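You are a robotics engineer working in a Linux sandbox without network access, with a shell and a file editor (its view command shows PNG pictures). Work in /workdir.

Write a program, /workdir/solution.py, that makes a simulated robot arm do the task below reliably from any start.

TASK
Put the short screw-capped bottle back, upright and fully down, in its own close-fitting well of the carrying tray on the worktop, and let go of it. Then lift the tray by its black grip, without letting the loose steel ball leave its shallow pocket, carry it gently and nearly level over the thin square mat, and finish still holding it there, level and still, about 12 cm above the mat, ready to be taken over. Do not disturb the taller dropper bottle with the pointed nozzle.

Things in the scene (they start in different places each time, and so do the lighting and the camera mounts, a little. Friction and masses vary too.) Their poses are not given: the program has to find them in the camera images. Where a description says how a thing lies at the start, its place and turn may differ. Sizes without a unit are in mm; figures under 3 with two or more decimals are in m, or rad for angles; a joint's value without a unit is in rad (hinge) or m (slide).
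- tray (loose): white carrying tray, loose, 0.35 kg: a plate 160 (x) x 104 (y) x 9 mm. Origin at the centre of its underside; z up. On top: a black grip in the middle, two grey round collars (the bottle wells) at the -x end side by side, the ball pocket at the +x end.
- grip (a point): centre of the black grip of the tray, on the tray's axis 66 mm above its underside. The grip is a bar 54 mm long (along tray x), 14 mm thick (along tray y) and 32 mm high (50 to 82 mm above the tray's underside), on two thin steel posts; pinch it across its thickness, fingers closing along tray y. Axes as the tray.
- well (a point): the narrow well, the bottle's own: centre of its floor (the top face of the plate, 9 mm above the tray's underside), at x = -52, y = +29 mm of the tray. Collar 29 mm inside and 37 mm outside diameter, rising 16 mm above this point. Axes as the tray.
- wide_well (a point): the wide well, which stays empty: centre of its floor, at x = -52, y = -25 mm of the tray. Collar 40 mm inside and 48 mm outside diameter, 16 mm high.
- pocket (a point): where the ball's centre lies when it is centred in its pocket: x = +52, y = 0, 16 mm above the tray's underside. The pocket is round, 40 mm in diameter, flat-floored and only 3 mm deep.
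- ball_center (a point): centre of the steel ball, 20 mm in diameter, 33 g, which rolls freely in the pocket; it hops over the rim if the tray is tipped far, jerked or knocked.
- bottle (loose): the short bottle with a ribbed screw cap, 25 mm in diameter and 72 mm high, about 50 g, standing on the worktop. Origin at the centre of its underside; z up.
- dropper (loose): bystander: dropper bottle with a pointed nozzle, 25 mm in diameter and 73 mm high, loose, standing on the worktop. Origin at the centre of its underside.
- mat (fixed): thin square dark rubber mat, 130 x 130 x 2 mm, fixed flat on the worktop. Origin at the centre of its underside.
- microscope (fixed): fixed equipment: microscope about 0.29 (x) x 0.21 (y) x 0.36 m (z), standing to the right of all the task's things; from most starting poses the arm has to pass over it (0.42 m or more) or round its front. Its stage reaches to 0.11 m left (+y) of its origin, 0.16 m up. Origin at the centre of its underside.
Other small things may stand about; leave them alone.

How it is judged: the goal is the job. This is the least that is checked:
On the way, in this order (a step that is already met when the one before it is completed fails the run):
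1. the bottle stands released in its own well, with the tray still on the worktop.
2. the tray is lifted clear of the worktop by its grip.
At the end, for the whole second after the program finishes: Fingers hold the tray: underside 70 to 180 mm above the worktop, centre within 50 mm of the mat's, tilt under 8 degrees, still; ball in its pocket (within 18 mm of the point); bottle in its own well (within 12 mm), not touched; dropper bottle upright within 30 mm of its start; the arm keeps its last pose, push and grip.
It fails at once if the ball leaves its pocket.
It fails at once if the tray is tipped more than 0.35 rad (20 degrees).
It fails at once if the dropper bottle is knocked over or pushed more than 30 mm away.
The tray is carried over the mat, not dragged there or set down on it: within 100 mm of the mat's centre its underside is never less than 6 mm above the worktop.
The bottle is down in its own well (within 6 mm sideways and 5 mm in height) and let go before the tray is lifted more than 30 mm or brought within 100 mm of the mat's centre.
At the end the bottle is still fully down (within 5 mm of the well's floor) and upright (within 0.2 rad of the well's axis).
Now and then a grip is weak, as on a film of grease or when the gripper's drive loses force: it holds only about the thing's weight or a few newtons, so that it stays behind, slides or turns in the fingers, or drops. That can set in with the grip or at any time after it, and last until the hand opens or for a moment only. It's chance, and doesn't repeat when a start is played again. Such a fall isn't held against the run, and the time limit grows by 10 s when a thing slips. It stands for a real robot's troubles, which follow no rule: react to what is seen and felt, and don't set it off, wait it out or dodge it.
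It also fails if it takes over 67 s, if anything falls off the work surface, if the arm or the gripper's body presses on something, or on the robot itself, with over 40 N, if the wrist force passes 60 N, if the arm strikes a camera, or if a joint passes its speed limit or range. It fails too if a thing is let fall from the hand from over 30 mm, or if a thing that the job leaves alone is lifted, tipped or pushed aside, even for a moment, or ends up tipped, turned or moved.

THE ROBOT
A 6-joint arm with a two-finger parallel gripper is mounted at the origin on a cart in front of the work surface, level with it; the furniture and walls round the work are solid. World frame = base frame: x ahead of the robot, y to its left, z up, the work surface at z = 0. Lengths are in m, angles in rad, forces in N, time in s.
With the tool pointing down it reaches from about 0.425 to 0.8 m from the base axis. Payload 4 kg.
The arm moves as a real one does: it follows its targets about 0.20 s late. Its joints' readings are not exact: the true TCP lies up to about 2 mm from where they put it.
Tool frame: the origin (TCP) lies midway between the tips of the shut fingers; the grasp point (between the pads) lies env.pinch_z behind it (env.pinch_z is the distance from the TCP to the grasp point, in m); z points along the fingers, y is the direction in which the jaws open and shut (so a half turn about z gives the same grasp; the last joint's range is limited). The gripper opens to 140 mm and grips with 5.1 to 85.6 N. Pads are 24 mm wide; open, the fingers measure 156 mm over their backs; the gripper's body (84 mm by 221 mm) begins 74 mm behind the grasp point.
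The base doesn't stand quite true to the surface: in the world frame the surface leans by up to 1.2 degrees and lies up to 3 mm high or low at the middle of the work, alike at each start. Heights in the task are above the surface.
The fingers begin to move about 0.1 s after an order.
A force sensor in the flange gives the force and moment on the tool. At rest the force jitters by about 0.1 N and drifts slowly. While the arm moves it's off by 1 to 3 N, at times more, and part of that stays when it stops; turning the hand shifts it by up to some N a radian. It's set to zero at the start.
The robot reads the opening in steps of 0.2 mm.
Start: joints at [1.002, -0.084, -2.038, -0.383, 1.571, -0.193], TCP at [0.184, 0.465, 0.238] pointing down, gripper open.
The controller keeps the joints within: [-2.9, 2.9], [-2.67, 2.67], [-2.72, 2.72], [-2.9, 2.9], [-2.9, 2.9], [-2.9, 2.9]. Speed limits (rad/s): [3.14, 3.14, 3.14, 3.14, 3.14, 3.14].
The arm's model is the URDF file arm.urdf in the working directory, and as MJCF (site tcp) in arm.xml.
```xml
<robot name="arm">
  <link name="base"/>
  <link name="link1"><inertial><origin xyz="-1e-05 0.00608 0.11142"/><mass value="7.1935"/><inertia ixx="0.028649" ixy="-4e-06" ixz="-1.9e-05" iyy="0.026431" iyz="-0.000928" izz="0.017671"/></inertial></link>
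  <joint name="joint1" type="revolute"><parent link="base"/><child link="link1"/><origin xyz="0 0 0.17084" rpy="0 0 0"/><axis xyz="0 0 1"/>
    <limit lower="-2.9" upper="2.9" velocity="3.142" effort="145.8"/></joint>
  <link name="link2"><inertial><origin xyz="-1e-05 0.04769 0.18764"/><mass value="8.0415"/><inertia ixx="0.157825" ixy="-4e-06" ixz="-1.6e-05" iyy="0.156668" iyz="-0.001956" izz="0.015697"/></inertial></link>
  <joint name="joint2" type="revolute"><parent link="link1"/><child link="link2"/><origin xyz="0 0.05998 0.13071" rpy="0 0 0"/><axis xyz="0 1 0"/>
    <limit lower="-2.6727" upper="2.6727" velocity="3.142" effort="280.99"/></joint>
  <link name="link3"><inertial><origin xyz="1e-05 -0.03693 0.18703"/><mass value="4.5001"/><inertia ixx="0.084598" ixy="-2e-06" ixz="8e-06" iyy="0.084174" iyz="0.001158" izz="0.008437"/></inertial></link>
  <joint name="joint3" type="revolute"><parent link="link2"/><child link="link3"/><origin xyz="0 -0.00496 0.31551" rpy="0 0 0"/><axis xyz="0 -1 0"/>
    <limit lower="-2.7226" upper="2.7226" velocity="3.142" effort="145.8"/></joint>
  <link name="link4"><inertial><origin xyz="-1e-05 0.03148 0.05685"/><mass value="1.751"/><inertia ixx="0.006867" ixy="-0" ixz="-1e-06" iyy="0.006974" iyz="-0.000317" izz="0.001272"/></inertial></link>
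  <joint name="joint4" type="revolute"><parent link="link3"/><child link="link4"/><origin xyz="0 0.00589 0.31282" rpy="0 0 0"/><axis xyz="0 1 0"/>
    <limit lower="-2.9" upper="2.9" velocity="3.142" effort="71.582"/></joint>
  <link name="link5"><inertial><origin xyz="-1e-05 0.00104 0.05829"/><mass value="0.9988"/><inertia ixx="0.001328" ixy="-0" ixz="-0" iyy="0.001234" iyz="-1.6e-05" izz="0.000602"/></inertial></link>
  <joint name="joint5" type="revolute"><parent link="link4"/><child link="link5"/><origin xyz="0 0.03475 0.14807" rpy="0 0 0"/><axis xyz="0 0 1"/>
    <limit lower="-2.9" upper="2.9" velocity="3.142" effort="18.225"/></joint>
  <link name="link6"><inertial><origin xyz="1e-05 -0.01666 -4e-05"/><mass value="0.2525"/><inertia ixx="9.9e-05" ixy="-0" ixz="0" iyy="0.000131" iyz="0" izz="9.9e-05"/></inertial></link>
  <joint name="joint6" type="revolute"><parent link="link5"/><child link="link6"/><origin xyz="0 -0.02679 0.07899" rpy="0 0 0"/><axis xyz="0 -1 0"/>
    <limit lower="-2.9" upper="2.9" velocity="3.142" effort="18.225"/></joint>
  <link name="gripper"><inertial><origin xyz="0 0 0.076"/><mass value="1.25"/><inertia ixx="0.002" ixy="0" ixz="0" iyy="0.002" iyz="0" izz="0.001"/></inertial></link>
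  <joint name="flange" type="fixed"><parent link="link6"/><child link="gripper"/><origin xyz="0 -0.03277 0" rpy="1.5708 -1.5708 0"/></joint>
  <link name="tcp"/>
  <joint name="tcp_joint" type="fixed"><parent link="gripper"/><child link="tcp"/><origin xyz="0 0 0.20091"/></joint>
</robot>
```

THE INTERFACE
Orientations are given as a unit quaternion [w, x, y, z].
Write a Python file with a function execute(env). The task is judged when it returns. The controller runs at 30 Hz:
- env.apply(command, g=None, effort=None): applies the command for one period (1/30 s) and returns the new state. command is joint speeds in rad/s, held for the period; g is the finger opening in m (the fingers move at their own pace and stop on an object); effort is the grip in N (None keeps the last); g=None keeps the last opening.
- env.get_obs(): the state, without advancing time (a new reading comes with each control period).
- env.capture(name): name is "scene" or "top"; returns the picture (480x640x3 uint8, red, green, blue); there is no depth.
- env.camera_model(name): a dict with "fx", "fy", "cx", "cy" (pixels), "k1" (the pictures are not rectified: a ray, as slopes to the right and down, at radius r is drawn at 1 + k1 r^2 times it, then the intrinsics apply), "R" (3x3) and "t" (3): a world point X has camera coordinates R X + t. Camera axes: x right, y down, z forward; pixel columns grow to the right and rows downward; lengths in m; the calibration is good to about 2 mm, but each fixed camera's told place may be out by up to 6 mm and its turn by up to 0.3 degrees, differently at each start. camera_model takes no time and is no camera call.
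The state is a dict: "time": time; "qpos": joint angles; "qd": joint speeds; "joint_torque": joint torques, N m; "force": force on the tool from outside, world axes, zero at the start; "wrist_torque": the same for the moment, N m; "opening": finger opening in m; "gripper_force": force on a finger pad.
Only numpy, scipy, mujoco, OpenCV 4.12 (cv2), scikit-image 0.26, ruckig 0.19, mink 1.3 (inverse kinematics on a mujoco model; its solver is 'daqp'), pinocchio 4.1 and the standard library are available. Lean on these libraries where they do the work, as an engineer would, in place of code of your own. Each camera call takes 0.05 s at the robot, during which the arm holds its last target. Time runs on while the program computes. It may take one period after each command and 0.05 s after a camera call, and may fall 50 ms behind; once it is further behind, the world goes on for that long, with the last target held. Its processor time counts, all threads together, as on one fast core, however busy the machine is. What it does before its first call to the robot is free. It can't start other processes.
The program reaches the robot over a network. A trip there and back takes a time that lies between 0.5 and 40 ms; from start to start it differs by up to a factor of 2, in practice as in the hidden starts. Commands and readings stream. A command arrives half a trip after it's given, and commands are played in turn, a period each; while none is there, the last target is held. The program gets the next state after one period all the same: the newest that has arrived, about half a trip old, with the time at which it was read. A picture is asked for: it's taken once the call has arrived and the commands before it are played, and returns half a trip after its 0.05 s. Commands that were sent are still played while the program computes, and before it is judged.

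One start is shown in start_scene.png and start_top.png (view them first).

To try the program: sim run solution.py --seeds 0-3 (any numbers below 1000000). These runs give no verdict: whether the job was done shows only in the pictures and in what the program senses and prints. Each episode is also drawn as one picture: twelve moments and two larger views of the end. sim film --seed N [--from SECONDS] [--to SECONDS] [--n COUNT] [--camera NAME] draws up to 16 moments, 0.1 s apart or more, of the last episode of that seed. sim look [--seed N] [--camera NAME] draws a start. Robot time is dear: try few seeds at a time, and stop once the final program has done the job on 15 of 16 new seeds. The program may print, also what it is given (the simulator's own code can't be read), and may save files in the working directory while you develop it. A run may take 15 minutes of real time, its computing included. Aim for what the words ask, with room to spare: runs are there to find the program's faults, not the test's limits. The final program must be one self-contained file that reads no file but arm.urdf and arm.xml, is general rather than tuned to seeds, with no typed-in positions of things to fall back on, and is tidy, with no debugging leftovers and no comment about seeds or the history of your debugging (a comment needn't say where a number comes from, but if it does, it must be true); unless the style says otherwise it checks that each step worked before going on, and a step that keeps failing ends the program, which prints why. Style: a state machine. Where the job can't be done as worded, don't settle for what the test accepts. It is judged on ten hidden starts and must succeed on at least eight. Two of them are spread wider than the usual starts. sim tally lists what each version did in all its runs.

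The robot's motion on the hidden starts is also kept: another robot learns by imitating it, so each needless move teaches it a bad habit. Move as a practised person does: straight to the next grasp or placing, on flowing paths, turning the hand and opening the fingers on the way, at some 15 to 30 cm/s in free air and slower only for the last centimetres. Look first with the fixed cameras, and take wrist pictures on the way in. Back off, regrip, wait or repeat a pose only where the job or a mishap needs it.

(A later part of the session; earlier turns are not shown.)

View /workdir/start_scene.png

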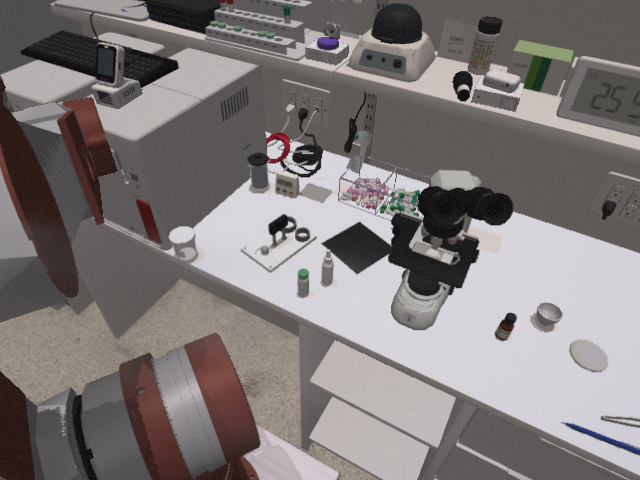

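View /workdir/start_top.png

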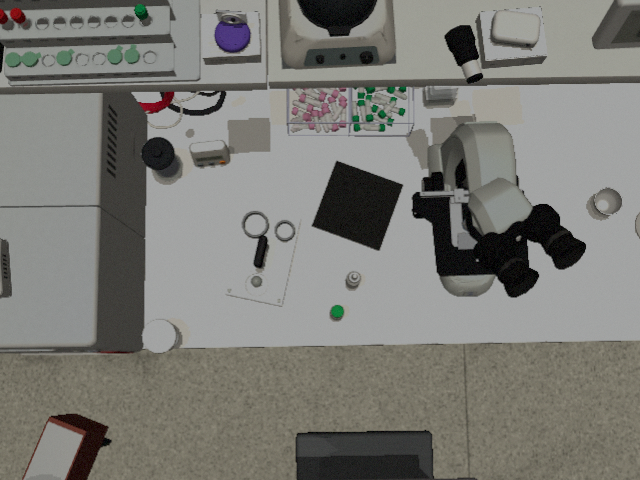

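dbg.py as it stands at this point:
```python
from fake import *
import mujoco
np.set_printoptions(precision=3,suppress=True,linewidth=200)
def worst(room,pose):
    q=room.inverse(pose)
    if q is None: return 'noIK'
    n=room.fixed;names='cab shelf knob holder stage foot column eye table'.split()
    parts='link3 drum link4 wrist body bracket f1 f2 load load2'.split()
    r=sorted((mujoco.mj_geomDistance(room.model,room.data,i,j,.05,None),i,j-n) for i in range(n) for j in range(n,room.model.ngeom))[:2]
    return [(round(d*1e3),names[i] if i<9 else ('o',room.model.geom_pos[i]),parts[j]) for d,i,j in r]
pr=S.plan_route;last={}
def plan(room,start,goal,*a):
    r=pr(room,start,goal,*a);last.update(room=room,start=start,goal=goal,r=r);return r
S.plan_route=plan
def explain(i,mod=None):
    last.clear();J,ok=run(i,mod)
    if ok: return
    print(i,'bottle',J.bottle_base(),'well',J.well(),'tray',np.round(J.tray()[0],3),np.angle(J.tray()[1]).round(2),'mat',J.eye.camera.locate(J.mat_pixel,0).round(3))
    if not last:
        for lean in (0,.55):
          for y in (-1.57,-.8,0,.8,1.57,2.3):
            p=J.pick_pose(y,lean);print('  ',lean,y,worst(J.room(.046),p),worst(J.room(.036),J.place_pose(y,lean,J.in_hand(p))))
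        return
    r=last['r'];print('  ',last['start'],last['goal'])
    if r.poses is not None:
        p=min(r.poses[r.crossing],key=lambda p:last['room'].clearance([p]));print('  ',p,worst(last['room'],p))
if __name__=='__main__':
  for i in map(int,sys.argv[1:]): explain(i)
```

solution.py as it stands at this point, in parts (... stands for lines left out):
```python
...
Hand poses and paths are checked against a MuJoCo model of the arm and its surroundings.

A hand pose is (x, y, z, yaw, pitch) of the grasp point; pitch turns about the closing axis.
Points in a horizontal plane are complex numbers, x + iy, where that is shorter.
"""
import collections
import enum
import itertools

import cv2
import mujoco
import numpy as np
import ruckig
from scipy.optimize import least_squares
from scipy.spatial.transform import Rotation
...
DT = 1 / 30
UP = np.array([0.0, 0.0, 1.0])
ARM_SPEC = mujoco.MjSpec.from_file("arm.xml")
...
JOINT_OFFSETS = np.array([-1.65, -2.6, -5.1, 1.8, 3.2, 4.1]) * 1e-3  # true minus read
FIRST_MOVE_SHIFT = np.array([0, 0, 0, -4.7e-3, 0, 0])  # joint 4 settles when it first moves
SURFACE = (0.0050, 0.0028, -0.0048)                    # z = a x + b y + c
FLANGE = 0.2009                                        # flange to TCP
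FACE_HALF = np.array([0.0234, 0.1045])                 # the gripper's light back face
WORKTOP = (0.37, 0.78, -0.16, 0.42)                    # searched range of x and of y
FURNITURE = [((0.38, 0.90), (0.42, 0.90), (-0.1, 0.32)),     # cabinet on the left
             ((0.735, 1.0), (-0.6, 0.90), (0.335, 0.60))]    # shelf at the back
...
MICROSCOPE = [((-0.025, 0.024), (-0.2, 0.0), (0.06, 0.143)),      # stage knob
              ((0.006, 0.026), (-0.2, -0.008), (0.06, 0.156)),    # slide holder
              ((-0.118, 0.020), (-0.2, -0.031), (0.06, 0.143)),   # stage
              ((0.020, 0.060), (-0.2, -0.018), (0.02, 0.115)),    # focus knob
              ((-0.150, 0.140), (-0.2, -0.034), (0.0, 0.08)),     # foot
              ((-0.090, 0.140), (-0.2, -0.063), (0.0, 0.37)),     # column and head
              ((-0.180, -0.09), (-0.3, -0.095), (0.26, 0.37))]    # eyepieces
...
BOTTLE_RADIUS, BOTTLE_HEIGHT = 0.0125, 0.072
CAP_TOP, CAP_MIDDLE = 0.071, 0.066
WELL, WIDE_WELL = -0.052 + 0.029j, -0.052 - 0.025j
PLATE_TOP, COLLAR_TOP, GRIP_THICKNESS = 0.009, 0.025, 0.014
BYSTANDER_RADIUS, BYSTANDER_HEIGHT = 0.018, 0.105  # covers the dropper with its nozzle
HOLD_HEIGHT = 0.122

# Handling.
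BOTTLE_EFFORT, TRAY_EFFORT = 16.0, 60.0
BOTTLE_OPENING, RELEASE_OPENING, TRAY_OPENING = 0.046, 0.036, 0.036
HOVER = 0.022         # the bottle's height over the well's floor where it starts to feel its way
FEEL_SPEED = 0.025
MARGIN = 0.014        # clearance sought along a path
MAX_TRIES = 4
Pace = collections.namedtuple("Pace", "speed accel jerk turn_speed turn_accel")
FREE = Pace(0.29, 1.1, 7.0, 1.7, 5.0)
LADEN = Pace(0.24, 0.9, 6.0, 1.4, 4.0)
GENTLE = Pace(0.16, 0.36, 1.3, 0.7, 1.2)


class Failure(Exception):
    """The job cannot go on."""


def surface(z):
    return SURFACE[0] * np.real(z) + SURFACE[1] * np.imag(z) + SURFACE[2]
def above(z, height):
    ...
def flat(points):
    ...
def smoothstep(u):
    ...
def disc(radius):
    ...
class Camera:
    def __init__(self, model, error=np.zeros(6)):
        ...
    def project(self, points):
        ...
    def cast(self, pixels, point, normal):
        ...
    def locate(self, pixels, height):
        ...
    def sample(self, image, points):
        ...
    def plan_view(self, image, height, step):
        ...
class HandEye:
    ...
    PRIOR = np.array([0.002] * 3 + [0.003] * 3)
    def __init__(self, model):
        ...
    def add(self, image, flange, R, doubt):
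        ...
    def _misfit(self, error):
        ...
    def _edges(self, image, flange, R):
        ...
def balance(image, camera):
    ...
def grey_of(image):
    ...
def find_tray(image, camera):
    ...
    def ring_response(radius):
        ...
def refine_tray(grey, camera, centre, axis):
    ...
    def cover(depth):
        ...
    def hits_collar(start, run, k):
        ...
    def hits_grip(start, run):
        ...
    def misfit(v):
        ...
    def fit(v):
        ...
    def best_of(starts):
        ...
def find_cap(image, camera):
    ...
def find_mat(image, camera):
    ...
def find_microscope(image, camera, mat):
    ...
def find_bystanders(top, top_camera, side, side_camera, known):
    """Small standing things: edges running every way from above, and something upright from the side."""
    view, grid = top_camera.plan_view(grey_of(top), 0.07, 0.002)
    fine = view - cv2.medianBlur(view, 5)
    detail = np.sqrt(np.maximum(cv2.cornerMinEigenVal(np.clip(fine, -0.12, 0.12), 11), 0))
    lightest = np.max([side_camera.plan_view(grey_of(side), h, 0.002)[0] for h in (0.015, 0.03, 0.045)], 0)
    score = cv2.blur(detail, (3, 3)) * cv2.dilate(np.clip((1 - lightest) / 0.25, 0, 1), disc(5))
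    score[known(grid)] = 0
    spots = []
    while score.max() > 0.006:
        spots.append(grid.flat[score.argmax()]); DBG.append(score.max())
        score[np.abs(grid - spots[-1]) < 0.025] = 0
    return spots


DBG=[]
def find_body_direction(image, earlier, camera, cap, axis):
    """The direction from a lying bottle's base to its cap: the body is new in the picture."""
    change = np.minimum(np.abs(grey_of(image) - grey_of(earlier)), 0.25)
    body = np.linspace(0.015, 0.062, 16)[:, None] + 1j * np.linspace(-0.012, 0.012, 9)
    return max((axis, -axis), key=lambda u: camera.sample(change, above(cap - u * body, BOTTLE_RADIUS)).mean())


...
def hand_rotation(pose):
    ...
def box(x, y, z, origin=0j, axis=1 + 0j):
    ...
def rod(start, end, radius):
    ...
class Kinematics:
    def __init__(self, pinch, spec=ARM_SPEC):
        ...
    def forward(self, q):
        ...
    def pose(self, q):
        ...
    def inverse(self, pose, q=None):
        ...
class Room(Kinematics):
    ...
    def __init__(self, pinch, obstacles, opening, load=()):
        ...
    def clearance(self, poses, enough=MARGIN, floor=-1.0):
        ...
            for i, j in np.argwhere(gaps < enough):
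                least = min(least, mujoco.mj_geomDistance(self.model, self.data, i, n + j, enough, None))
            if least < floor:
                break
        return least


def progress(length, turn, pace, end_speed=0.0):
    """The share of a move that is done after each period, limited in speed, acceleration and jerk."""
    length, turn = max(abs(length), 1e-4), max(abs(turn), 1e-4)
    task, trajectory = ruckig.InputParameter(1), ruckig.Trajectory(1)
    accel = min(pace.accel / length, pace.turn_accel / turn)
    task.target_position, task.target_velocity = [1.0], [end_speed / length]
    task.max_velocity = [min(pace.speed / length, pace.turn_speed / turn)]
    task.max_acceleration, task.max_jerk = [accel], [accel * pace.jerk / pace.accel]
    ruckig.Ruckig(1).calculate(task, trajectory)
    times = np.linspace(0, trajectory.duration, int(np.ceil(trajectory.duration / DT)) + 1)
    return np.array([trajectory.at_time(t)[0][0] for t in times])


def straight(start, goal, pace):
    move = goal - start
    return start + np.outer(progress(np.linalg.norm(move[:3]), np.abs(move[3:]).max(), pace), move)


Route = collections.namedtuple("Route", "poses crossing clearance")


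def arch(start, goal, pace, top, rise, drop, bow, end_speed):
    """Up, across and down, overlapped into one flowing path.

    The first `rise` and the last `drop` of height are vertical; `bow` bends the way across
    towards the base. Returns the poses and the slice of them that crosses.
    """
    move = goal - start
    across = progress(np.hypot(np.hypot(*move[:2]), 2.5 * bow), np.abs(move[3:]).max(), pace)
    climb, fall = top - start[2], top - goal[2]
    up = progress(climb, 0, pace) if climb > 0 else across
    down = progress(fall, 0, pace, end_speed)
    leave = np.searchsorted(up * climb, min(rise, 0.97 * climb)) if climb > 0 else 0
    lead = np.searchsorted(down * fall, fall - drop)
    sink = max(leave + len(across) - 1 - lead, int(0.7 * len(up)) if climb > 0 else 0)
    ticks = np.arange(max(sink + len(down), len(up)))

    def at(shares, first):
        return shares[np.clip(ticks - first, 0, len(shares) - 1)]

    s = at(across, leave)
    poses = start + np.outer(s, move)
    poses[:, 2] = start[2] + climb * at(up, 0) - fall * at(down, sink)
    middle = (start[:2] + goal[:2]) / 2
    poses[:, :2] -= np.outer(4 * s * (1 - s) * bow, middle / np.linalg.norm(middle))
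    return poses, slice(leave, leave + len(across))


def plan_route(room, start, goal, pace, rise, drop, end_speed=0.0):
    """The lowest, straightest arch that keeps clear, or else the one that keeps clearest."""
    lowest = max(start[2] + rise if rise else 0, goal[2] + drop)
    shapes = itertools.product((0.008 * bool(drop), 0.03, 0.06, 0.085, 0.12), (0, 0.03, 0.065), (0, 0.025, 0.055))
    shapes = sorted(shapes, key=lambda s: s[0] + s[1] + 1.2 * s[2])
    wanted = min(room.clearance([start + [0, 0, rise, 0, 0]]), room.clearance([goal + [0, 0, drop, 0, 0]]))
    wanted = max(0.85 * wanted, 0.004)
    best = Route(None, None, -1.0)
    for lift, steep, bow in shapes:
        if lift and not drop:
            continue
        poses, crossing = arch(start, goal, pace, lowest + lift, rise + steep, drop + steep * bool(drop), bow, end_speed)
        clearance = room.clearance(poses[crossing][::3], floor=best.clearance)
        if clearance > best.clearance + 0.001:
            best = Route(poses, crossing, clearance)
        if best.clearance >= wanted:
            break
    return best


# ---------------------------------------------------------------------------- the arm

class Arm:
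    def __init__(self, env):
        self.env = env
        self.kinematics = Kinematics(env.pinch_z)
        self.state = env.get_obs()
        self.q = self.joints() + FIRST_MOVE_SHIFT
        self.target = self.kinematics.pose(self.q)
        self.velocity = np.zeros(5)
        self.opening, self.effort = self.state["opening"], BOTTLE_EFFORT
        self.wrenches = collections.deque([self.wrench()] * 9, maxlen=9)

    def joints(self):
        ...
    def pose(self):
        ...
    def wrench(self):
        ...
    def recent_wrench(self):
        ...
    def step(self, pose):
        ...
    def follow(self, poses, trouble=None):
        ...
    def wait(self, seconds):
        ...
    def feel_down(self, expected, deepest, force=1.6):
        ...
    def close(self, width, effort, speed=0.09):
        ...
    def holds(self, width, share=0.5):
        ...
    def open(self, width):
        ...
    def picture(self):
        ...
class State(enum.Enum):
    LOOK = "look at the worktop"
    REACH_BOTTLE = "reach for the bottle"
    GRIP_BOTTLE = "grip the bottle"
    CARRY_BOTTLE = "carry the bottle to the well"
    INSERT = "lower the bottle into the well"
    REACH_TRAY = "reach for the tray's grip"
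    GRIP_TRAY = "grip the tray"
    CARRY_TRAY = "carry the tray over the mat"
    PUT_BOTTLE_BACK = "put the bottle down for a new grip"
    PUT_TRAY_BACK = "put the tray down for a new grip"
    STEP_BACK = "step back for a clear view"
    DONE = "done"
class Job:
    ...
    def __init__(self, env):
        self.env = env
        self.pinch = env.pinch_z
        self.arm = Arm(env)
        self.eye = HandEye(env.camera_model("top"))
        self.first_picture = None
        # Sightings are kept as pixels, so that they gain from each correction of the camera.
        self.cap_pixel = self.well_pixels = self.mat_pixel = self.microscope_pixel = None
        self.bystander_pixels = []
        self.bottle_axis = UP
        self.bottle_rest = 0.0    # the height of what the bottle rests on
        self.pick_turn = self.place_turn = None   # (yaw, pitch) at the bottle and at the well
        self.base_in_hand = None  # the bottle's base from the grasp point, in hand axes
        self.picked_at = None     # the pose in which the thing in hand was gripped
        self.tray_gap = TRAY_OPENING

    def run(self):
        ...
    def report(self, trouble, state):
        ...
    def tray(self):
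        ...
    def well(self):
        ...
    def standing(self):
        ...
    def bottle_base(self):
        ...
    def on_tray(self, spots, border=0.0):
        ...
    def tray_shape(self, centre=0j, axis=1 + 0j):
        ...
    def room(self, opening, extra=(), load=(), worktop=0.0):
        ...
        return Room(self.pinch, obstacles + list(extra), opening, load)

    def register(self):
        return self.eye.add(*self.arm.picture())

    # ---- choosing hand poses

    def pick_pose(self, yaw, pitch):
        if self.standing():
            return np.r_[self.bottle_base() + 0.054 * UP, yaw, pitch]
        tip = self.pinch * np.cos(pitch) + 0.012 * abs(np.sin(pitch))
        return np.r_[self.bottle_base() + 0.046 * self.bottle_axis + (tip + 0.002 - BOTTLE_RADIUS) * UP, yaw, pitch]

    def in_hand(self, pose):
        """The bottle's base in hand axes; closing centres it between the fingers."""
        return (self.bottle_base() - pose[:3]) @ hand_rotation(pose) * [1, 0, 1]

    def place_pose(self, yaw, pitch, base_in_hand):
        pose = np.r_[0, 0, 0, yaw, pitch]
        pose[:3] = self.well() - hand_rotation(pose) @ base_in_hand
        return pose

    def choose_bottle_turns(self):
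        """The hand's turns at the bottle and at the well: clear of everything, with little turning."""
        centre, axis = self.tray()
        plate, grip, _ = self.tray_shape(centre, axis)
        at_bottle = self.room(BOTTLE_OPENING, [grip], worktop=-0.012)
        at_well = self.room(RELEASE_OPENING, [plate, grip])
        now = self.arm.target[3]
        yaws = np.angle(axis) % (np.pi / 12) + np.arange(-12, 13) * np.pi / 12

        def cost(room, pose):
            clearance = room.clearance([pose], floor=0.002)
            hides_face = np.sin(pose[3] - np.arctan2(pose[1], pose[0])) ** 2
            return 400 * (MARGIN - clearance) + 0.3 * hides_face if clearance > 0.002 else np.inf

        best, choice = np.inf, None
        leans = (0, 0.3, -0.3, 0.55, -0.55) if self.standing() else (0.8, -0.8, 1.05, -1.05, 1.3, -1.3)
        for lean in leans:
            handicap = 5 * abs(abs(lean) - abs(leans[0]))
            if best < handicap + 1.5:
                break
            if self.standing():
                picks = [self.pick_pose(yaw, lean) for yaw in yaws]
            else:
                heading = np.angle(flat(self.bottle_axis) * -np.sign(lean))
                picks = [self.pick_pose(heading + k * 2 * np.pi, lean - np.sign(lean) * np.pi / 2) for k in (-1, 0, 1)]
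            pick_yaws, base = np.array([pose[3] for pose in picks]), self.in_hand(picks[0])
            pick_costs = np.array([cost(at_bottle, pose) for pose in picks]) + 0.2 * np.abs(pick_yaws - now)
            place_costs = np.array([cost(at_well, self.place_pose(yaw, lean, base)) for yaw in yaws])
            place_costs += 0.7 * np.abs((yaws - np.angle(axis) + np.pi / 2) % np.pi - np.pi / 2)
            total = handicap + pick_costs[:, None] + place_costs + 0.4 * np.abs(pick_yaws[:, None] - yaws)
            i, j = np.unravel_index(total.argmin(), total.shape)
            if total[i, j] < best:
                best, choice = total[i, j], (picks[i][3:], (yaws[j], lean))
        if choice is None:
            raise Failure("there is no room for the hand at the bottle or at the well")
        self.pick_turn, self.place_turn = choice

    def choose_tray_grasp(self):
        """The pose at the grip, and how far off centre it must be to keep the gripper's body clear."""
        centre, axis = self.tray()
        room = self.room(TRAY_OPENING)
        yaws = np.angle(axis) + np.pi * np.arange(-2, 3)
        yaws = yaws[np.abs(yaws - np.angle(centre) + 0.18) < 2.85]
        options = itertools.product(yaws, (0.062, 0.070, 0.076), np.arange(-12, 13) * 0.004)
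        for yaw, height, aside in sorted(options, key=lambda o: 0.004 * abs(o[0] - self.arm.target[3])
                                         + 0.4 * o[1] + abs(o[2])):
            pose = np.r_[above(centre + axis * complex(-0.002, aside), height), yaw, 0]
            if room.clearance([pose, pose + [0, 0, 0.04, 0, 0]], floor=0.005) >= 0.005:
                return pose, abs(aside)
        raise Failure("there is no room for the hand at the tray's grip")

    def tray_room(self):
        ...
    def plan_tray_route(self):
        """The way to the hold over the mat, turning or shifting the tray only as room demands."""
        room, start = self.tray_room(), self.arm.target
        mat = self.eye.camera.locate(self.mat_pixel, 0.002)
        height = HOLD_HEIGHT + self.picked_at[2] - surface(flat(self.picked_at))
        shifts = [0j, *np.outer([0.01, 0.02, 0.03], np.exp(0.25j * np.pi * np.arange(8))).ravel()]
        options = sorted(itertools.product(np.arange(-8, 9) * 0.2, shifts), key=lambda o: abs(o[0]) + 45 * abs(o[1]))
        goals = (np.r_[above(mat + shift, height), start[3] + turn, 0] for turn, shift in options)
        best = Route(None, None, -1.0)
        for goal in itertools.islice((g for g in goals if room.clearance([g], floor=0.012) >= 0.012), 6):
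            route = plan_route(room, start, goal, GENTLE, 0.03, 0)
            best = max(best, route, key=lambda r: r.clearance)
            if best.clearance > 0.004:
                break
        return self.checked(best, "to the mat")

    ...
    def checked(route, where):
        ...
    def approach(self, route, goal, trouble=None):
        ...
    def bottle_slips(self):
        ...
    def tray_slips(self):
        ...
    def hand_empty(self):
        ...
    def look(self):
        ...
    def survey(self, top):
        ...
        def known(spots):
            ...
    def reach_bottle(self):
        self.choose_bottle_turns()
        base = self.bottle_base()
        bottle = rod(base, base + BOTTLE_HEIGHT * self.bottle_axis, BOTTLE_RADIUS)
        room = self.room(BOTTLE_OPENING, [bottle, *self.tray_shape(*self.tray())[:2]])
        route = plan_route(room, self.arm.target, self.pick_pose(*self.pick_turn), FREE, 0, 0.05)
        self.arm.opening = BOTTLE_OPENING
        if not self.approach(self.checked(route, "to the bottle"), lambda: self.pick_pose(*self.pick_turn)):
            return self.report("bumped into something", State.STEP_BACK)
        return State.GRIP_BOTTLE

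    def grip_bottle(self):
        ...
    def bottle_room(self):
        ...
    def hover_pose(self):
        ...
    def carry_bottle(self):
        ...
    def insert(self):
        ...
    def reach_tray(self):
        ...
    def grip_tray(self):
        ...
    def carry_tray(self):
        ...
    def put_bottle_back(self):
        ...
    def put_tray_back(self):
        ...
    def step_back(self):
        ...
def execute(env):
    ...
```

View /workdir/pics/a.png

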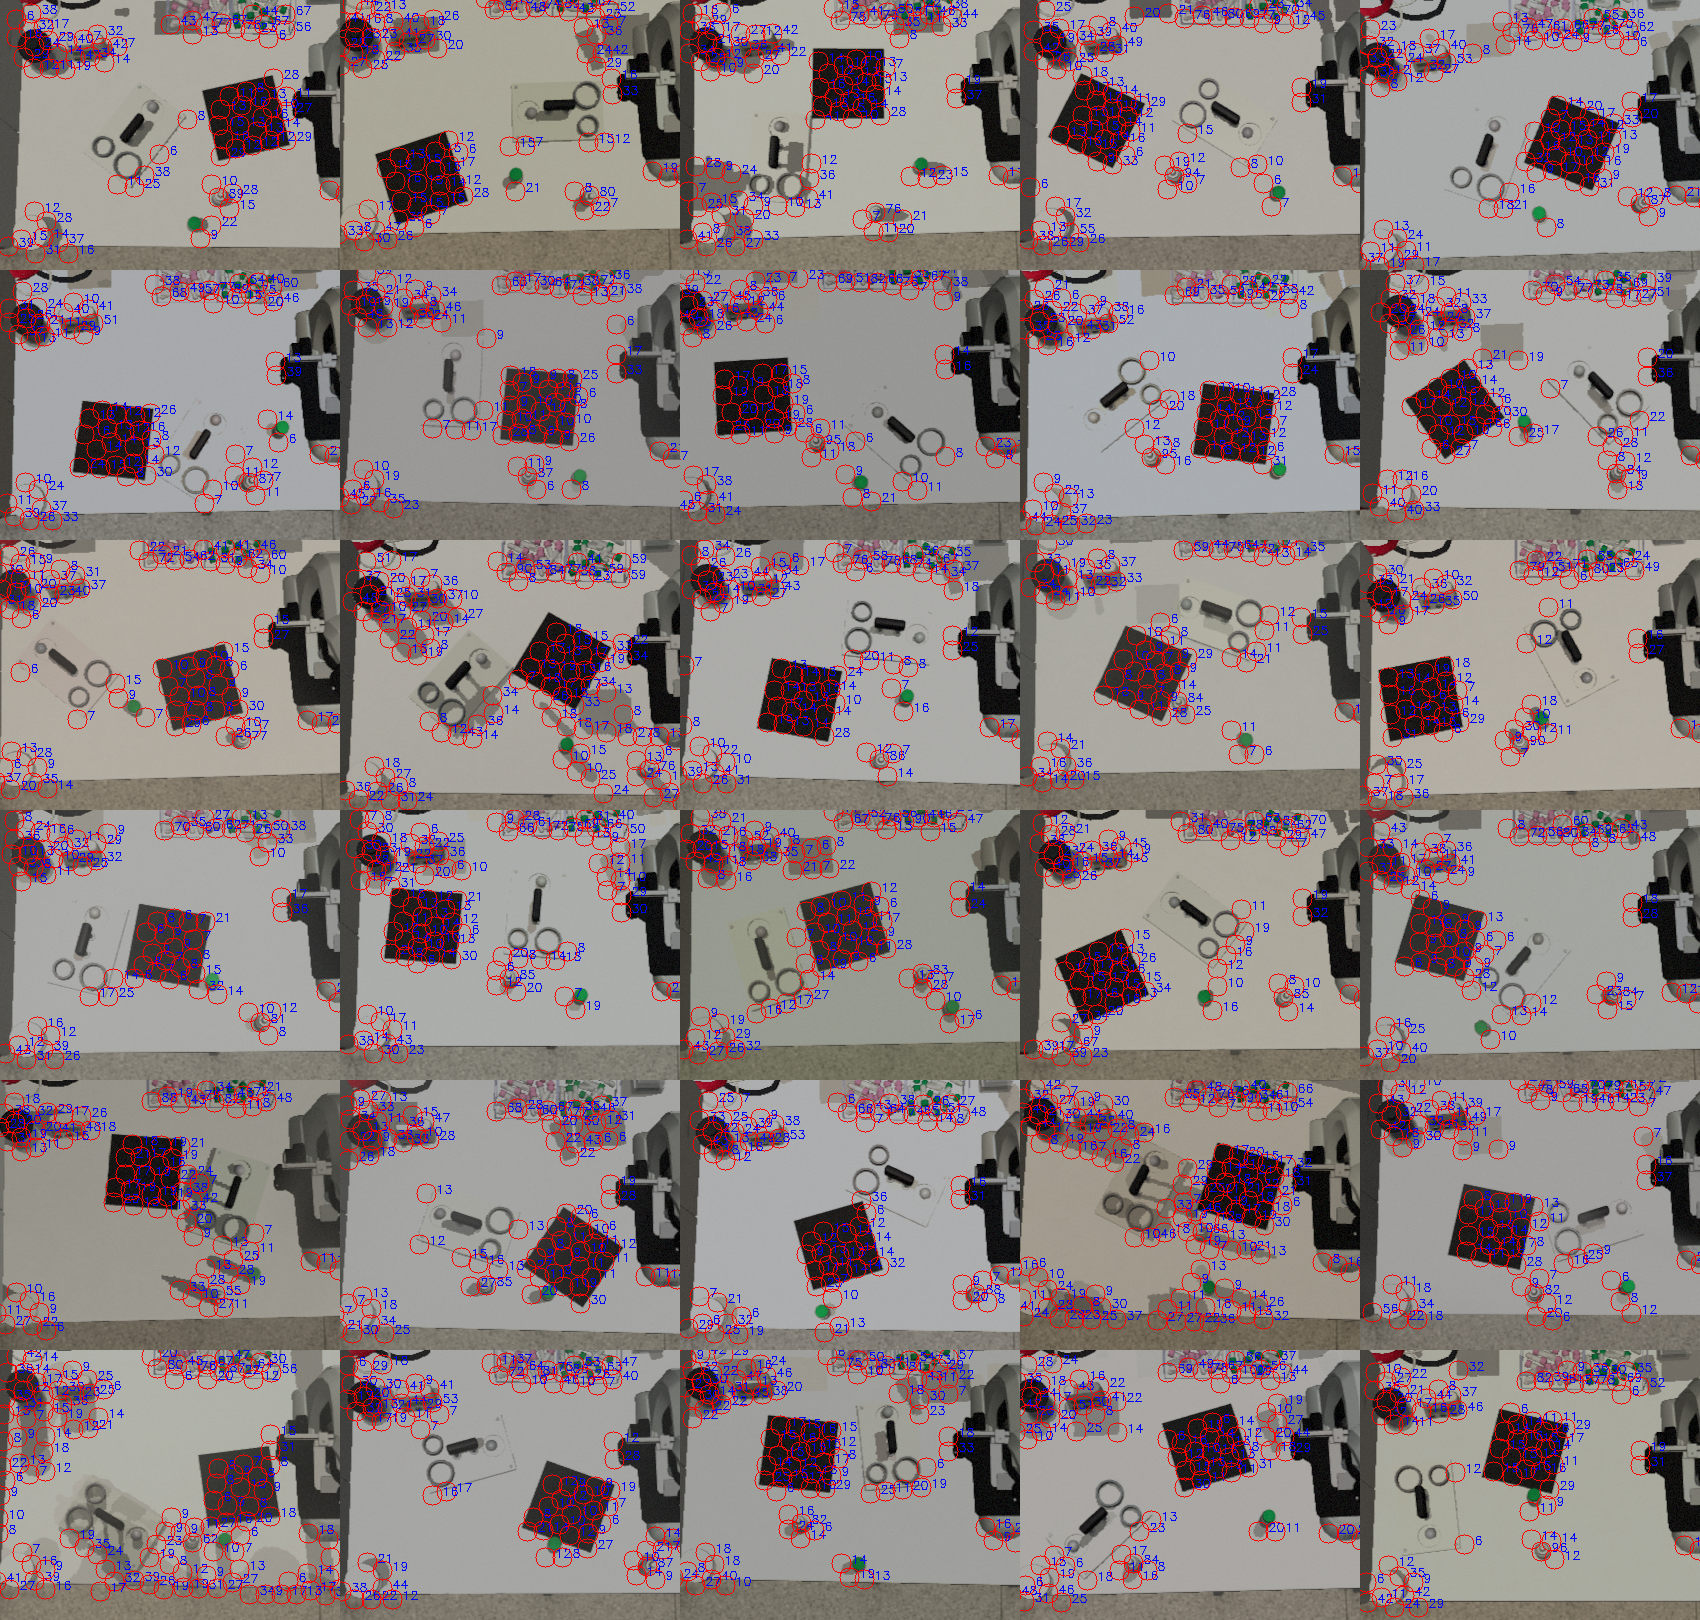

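```bash
cd /workdir; cat > ed.py <<'E'
class Ed:
    def __init__(s): s.s=open('solution.py').read()
    def sub(s,a,b,new):
        i=s.s.index(a);j=s.s.index(b,i);s.s=s.s[:i]+new+s.s[j:]
    def rep(s,a,b):
        assert s.s.count(a)==1,(a,s.s.count(a));s.s=s.s.replace(a,b)
    def save(s): open('solution.py','w').write(s.s)
E
python - <<'E'
from ed import Ed
e=Ed()
e.sub('    spots = []\n    while score.max()','def find_body_direction','''    # The dropper is somewhere in the open, so the best spot there always counts.
    in_the_open = (np.abs(grid.real - 0.545) < 0.15) & (grid.imag < 0.335)
    score /= np.where(in_the_open, min(0.05, 0.9 * score[in_the_open].max()), 0.035)
    spots = []
    while score.max() > 1:
        spots.append(grid.flat[score.argmax()])
        score[np.abs(grid - spots[-1]) < 0.025] = 0
    return spots


''')
e.rep('def progress(','@functools.lru_cache(maxsize=None)\ndef progress(')
e.rep('import itertools','import functools\nimport itertools')
e.sub('Route = collections','# ---------------------------------------------------------------------------- the arm','''Route = collections.namedtuple("Route", "poses crossing clearance")
NO_ROUTE = Route(None, None, -1.0)
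# lift: extra height; steep: how much of the climb and the fall is over before and after the
# way across (below 0, the climb is spread along it); bow: sideways bend; skew: late or early turn.
Shape = collections.namedtuple("Shape", "lift steep bow skew")
SHAPES = sorted(itertools.starmap(Shape, itertools.product(
    (0, 0.025, 0.05, 0.075, 0.11), (0, 0.025, 0.05, 0.09, -1), (0, 0.025, -0.025, 0.05, -0.05, 0.08, -0.08), (0, 0.8, -0.8))),
    key=lambda s: s.lift + (s.steep if s.steep >= 0 else 0.02) + 1.2 * abs(s.bow) + 0.06 * abs(s.skew))


def arch(start, goal, pace, rise, drop, shape, end_speed):
    """Up, across and down, overlapped into one flowing path.

    The first `rise` and the last `drop` of height are vertical.
    Returns the poses and the slice of them that crosses.
    """
    move, steep = goal - start, max(shape.steep, 0)
    top = max(start[2] + rise if rise else 0, goal[2] + drop) + (0.008 if drop else 0) + shape.lift
    climb, fall = top - start[2], top - goal[2]
    quick = max(climb, 0) if shape.steep >= 0 else np.clip(climb, 0, 1.2 * rise)
    up = progress(quick, 0, pace)
    across = progress(np.linalg.norm([*move[:2], climb - quick, 3 * shape.bow]),
                      np.abs(move[3:]).max() * (1 + 0.4 * abs(shape.skew)), pace)
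    down = progress(fall, 0, pace, end_speed)
    leave = np.searchsorted(up * quick, min(rise + steep, 0.97 * quick))
    lead = np.searchsorted(down * fall, fall - drop - steep)
    sink = max(leave + len(across) - 1 - lead, int(0.7 * len(up)))
    ticks = np.arange(max(sink + len(down), len(up), leave + len(across)))

    def at(shares, first):
        return shares[np.clip(ticks - first, 0, len(shares) - 1)]

    s = at(across, leave)
    way = flat(start) + s * flat(move) + 4 * s * (1 - s) * shape.bow * np.exp(1j * np.angle(1j * flat(move)))
    height = start[2] + quick * at(up, 0) + (climb - quick) * s - fall * at(down, sink)
    turn = start[3:] + np.outer(s - shape.skew * s * (1 - s), move[3:])
    return np.column_stack([way.real, way.imag, height, turn]), slice(leave, leave + len(across))


def plan_route(room, start, goal, pace, rise, drop, end_speed=0.0):
    """The plainest arch that keeps clear, or else the one that keeps clearest."""
    ends = min(room.clearance([start + [0, 0, rise, 0, 0]]), room.clearance([goal + [0, 0, drop, 0, 0]]))
    best = NO_ROUTE
    for count, shape in enumerate(SHAPES):
        if (shape.lift and not drop) or (shape.skew and np.abs(goal - start)[3:].max() < 0.15):
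            continue
        poses, crossing = arch(start, goal, pace, rise, drop, shape, end_speed)
        floor = max(best.clearance + 0.001, 0)
        clearance = room.clearance(poses[crossing][::3], floor=floor)
        if clearance >= floor:
            best = Route(poses, crossing, clearance)
        if best.clearance >= ends * (0.8 if count < 120 else 0.5) > 0:
            break
    return best


''')
e.sub('    def pick_pose','    def in_hand','''    def pick_pose(self, yaw, pitch, along):
        """The hand's pose for gripping the bottle at a distance from its base."""
        point = self.bottle_base() + along * self.bottle_axis
        if not self.standing():
            point[2] += self.pinch * np.cos(pitch) + 0.012 * abs(np.sin(pitch)) + 0.002 - BOTTLE_RADIUS
        return np.r_[point, yaw, pitch]

''')
e.sub('    def choose_bottle_turns','    def choose_tray_grasp','''    def choose_bottle_grasp(self):
        """How to hold the bottle, and the hand's turn at the well: clear of everything, with little turning."""
        centre, axis = self.tray()
        plate, grip, _ = self.tray_shape(centre, axis)
        at_bottle = self.room(BOTTLE_OPENING, [grip], worktop=-0.012)
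        at_well = self.room(RELEASE_OPENING, [plate, grip])
        yaws = np.angle(axis) % (np.pi / 18) + np.arange(-18, 19) * np.pi / 18

        def cost(room, pose):
            clearance = room.clearance([pose, pose + [0, 0, 0.045, 0, 0]], floor=0.003)
            if clearance < 0.003:
                return np.inf
            headroom = room.clearance([pose + [0, 0, 0.09, 0, 0]]) > 0.008
            hides_face = np.sin(pose[3] - np.angle(flat(pose))) ** 2
            return 300 * (MARGIN - clearance) + 0.8 * (not headroom) + 0.3 * hides_face

        best, choice = np.inf, None
        for handicap, lean, along in STANDING_GRASPS if self.standing() else LYING_GRASPS:
            if best < handicap + 1.0:
                break
            if self.standing():
                grasps = [(yaw, lean, along) for yaw in yaws]
            else:
                heading = np.angle(flat(self.bottle_axis) * -np.sign(lean))
                grasps = [(heading + k * 2 * np.pi, lean - np.sign(lean) * np.pi / 2, along) for k in (-1, 0, 1)]
            picks = np.array([self.pick_pose(*grasp) for grasp in grasps])
            pick_costs = [cost(at_bottle, pose) for pose in picks] + 0.2 * np.abs(picks[:, 3] - self.arm.target[3])
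            if handicap + pick_costs.min() >= best:
                continue
            base = self.in_hand(picks[0])
            place_costs = np.array([cost(at_well, self.place_pose(yaw, lean, base)) for yaw in yaws])
            place_costs += 0.7 * np.abs((yaws - np.angle(axis) + np.pi / 2) % np.pi - np.pi / 2)
            total = handicap + pick_costs[:, None] + place_costs + 0.4 * np.abs(picks[:, 3:4] - yaws)
            i, j = np.unravel_index(total.argmin(), total.shape)
            if total[i, j] < best:
                best, choice = total[i, j], (grasps[i], (yaws[j], lean))
        if choice is None:
            raise Failure("there is no room for the hand at the bottle or at the well")
        self.grasp, self.place_turn = choice

''')
e.s=e.s.replace('choose_bottle_turns','choose_bottle_grasp').replace('*self.pick_turn','*self.grasp')
e.rep('        self.pick_turn = self.place_turn = None   # (yaw, pitch) at the bottle and at the well\n','        self.grasp = None         # the arguments of pick_pose\n        self.place_turn = None    # the hand\'s yaw and pitch at the well\n')
e.rep('MAX_TRIES = 4\n','''MAX_TRIES = 4
# Ways to hold the bottle: (handicap, the hand's lean from the bottle's axis, distance from its base).
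STANDING_GRASPS = [(0, 0, 0.054), (2, 0.3, 0.054), (2, -0.3, 0.054), (3, 0, 0.075), (3.5, 0.55, 0.054),
                   (3.5, -0.55, 0.054), (4, 0.3, 0.07), (4, -0.3, 0.07), (5, 0.8, 0.054), (5, -0.8, 0.054)]
LYING_GRASPS = [(handicap, sign * lean, 0.046) for handicap, lean in ((0, 0.8), (1, 1.05), (1, 0.6), (3, 1.3))
                for sign in (1, -1)]
''')
e.rep('abs(o[0]) + 45 * abs(o[1])','abs(o[0]) + 60 * abs(o[1])')
e.rep('''        best = Route(None, None, -1.0)
        for goal in itertools.islice((g for g in goals if room.clearance([g], floor=0.012) >= 0.012), 6):
            route = plan_route(room, start, goal, GENTLE, 0.03, 0)
''','''        best = NO_ROUTE
        for goal in itertools.islice((g for g in goals if room.clearance([g], floor=0.012) >= 0.012), 0, 40, 5):
            route = plan_route(room, start, goal, GENTLE, 0.018, 0)
''')
e.save()
E
sed -i 's/J.pick_turn/J.grasp/' fake.py; sed -i 's/pick_pose(y,lean)/pick_pose(y,lean,.054)/; s/stage foot column/stage focus foot column/; s/i<9/i<10/' dbg.py
OMP_NUM_THREADS=1 python dbg.py $(seq 0 31)
```

```text
0 cpu [152, 48, 0, 11, 5, 11, 0, 27] T 11.0 v 1.4 pick [2.32 0.   0.05] place [2.32 0.  ] grip [0.061 2.491] gap 0.036 end 0.020 0.20 clr [14, 14, 11, 14] top [110, 107, 182] (0.605-0.044j)
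1 cpu [154, 39, 0, 9, 5, 11, 0, 19] T 11.6 v 1.2 pick [-1.55  0.    0.05] place [-1.55  0.  ] grip [ 0.06  -1.551] gap 0.036 end 0.000 0.00 clr [14, 14, 10, 14] top [109, 107, 182] (0.607-0.04j)
2 cpu [153, 42, 0, 29, 5, 12, 0, 15] T 11.8 v 1.7 pick [2.35 0.   0.05] place [2.35 0.  ] grip [0.061 3.05 ] gap 0.036 end 0.010 -0.20 clr [14, 14, 10, 14] top [159, 107, 183] (0.61-0.044j)
3 cpu [152, 45, 0, 26, 6, 13, 0, 15] T 11.8 v 1.4 pick [-0.23  0.    0.05] place [0.47 0.  ] grip [0.06  0.996] gap 0.036 end 0.000 0.40 clr [14, 13, 10, 13] top [160, 107, 183] (0.611-0.046j)
4 cpu [161, 46, 0, 10, 5, 11, 0, 13] T 10.5 v 1.5 pick [2.6  0.   0.05] place [2.6 0. ] grip [0.061 2.773] gap 0.036 end 0.000 0.00 clr [14, 14, 10, 14] top [110, 107, 182] (0.603-0.043j)
FAIL there is no room for the hand at the bottle or at the well
5 bottle [ 0.521 -0.051 -0.002] well [0.467 0.143 0.007] tray (0.495+0.091j) -0.58 mat (0.514+0.245j)
   0 -1.57 [(-20, 'holder', 'body'), (-17, 'knob', 'body')] [(50, 'cab', 'link3'), (50, 'cab', 'drum')]
   0 -0.8 [(-17, 'stage', 'body'), (-6, 'stage', 'f1')] [(40, ('o', array([0.428, 0.01 , 0.05 ])), 'body'), (50, 'cab', 'link3')]
   0 0 [(-33, 'column', 'body'), (-17, 'stage', 'body')] noIK
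   0 0.8 [(-41, 'column', 'body'), (-17, 'knob', 'body')] [(50, 'cab', 'link3'), (50, 'cab', 'drum')]
   0 1.57 [(-20, 'holder', 'body'), (-17, 'stage', 'bracket')] [(50, 'cab', 'link3'), (50, 'cab', 'drum')]
   0 2.3 [(-17, 'stage', 'body'), (-17, 'stage', 'bracket')] [(43, ('o', array([0.428, 0.01 , 0.05 ])), 'body'), (50, 'cab', 'link3')]
   0.55 -1.57 [(-66, 'column', 'body'), (-63, 'eye', 'link4')] [(47, 'table', 'f2'), (47, 'table', 'f1')]
   0.55 -0.8 [(-86, 'column', 'body'), (-85, 'column', 'wrist')] [(7, ('o', array([0.428, 0.01 , 0.05 ])), 'body'), (47, 'table', 'f1')]
   0.55 0 [(-55, 'column', 'body'), (-43, 'stage', 'body')] [(0, 'table', 'f1'), (47, 'table', 'f2')]
   0.55 0.8 [(-45, 'holder', 'body'), (-43, 'knob', 'body')] [(47, 'table', 'f2'), (47, 'table', 'f1')]
   0.55 1.57 [(-2, ('o', array([0.428, 0.01 , 0.05 ])), 'body'), (8, 'knob', 'body')] [(0, 'table', 'f1'), (47, 'table', 'f2')]
   0.55 2.3 [(-6, 'foot', 'f2'), (-3, 'stage', 'f2')] [(47, 'table', 'f2'), (47, 'table', 'f1')]
6 cpu [148, 51, 0, 18, 5, 12, 0, 14] T 11.4 v 1.2 pick [-0.19  0.    0.05] place [-0.19  0.  ] grip [ 0.061 -0.017] gap 0.036 end 0.000 0.00 clr [14, 14, 11, 14] top [110, 107, 182] (0.611-0.046j)
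7 cpu [149, 45, 0, 9, 5, 15, 1, 15] T 12.0 v 1.6 pick [-0.21  0.    0.05] place [-0.21  0.  ] grip [0.06  0.836] gap 0.052 end 0.000 0.00 clr [14, 14, 8, 12] top [109, 106, 183] (0.61-0.041j)
8 cpu [143, 45, 0, 11, 5, 11, 0, 15] T 11.7 v 1.2 pick [2.07 0.   0.05] place [2.07 0.  ] grip [0.061 2.246] gap 0.036 end 0.000 0.00 clr [14, 14, 11, 14] top [110, 107, 182] (0.609-0.044j)
9 cpu [151, 85, 0, 10, 5, 22, 1, 15] T 12.8 v 1.6 pick [1.3  0.   0.05] place [1.47 0.  ] grip [0.074 0.773] gap 0.084 end 0.000 0.00 clr [14, 14, 13, 13] top [109, 106, 197] (0.606-0.046j)
10 cpu [166, 46, 0, 9, 5, 11, 0, 18] T 11.0 v 0.7 pick [0.69 0.   0.05] place [0.69 0.  ] grip [0.061 0.868] gap 0.036 end 0.000 0.00 clr [14, 14, 10, 13] top [110, 107, 182] (0.607-0.043j)
11 cpu [149, 47, 0, 17, 5, 11, 0, 13] T 11.4 v 1.3 pick [2.27 0.   0.05] place [2.27 0.  ] grip [0.061 2.441] gap 0.036 end 0.000 0.00 clr [14, 13, 11, 14] top [110, 107, 182] (0.609-0.044j)
12 cpu [151, 45, 0, 27, 5, 12, 0, 16] T 11.8 v 0.9 pick [1.47 0.   0.05] place [1.47 0.  ] grip [0.061 1.466] gap 0.036 end 0.000 0.00 clr [14, 12, 11, 14] top [110, 107, 182] (0.606-0.043j)
13 cpu [154, 43, 0, 10, 5, 11, 0, 154] T 11.5 v 0.9 pick [1.02 0.   0.05] place [1.02 0.  ] grip [0.061 1.197] gap 0.036 end 0.000 -0.80 clr [14, 14, 10, 4] top [109, 107, 183] (0.609-0.044j)
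14 cpu [165, 52, 0, 22, 5, 11, 0, 48] T 11.4 v 1.2 pick [-0.06  0.    0.05] place [-0.06  0.  ] grip [0.061 0.463] gap 0.036 end 0.030 0.40 clr [14, 12, 11, 14] top [160, 107, 183] (0.612-0.043j)
15 cpu [147, 41, 0, 17, 5, 17, 0, 12] T 11.6 v 1.8 pick [1.83 0.   0.05] place [1.83 0.  ] grip [0.061 2.882] gap 0.036 end 0.000 0.00 clr [14, 14, 11, 11] top [110, 107, 182] (0.61-0.043j)
16 cpu [165, 44, 0, 10, 5, 11, 0, 15] T 11.1 v 0.8 pick [-0.26  0.    0.05] place [-0.26  0.  ] grip [ 0.061 -0.086] gap 0.036 end 0.010 0.00 clr [14, 14, 10, 12] top [109, 107, 183] (0.608-0.046j)
17 cpu [152, 44, 0, 13, 5, 15, 0, 13] T 12.3 v 1.8 pick [-0.59  0.    0.05] place [-0.77  0.  ] grip [0.061 0.278] gap 0.036 end 0.000 0.00 clr [14, 11, 8, 14] top [109, 107, 183] (0.607-0.043j)
18 cpu [156, 47, 0, 9, 5, 12, 0, 15] T 10.6 v 0.8 pick [0.75 0.   0.05] place [0.75 0.  ] grip [0.061 0.923] gap 0.036 end 0.000 0.40 clr [14, 14, 10, 14] top [109, 107, 183] (0.605-0.04j)
19 cpu [158, 46, 0, 9, 5, 12, 0, 14] T 10.0 v 1.4 pick [2.26 0.   0.05] place [2.26 0.  ] grip [0.06  2.439] gap 0.036 end 0.000 0.00 clr [13, 14, 10, 12] top [109, 107, 183] (0.608-0.041j)
FAIL there is no clear way to the mat
20 bottle [ 0.458 -0.014 -0.003] well [0.56  0.062 0.007] tray (0.599+0.017j) -0.34 mat (0.652+0.173j)
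   [ 0.596  0.014  0.074 -0.343  0.   ] [0.645 0.18  0.197 0.257 0.   ]
   [ 0.596  0.015  0.096 -0.34   0.   ] [(0, 'knob', 'load'), (0, 'holder', 'load')]
21 cpu [154, 45, 0, 9, 5, 11, 0, 16] T 11.0 v 0.8 pick [1.11 0.   0.05] place [1.11 0.  ] grip [0.061 1.284] gap 0.036 end 0.000 -0.80 clr [14, 14, 10, 13] top [109, 107, 182] (0.608-0.047j)
22 cpu [139, 84, 0, 19, 5, 12, 0, 15] T 11.6 v 1.5 pick [ 0.43 -0.3   0.05] place [ 0.43 -0.3 ] grip [0.061 1.131] gap 0.036 end 0.000 0.00 clr [14, 14, 9, 14] top [110, 107, 182] (0.608-0.046j)
23 cpu [149, 54, 0, 12, 5, 12, 0, 14] T 11.0 v 1.5 pick [2.51 0.   0.05] place [2.51 0.  ] grip [0.061 2.684] gap 0.036 end 0.010 0.00 clr [14, 14, 11, 14] top [110, 107, 182] (0.606-0.044j)
24 cpu [153, 45, 0, 15, 5, 12, 0, 13] T 11.2 v 1.0 pick [1.7  0.   0.05] place [1.7 0. ] grip [0.06  1.875] gap 0.036 end 0.000 0.00 clr [14, 14, 10, 14] top [109, 107, 183] (0.605-0.04j)
25 cpu [153, 51, 0, 39, 5, 11, 0, 59] T 12.2 v 1.0 pick [1.22 0.   0.05] place [0.87 0.  ] grip [0.06  1.046] gap 0.036 end 0.020 -0.60 clr [14, 14, 10, 4] top [135, 107, 182] (0.606-0.04j)
26 cpu [149, 48, 0, 30, 5, 16, 0, 19] T 12.4 v 1.8 pick [0.43 0.   0.05] place [0.43 0.  ] grip [0.061 1.831] gap 0.036 end 0.010 0.00 clr [14, 14, 11, 14] top [160, 108, 182] (0.603-0.043j)
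27 cpu [151, 44, 0, 10, 5, 14, 1, 13] T 11.4 v 1.3 pick [-0.05  0.    0.05] place [-0.39  0.  ] grip [0.075 0.129] gap 0.060 end 0.000 0.00 clr [14, 14, 8, 5] top [109, 107, 197] (0.61-0.044j)
28 cpu [148, 41, 0, 11, 5, 11, 0, 15] T 11.8 v 0.7 pick [-0.99  0.    0.05] place [-0.99  0.  ] grip [ 0.061 -0.817] gap 0.036 end 0.000 0.40 clr [14, 14, 10, 14] top [109, 107, 183] (0.611-0.041j)
29 cpu [154, 43, 0, 11, 5, 25, 2, 14] T 13.7 v 1.7 pick [2.23 0.   0.05] place [2.23 0.  ] grip [0.061 0.139] gap 0.108 end 0.000 0.00 clr [14, 14, 7, 9] top [110, 108, 183] (0.61-0.04j)
30 cpu [155, 46, 0, 41, 5, 12, 0, 16] T 11.9 v 1.3 pick [1.35 0.   0.05] place [1. 0.] grip [0.061 1.177] gap 0.036 end 0.000 0.40 clr [14, 14, 11, 12] top [185, 107, 182] (0.607-0.041j)
31 cpu [155, 43, 0, 26, 5, 17, 1, 13] T 11.7 v 0.9 pick [0.36 0.   0.05] place [0.36 0.  ] grip [0.074 0.357] gap 0.076 end 0.000 0.00 clr [14, 14, 5, 14] top [160, 107, 197] (0.611-0.044j)
```

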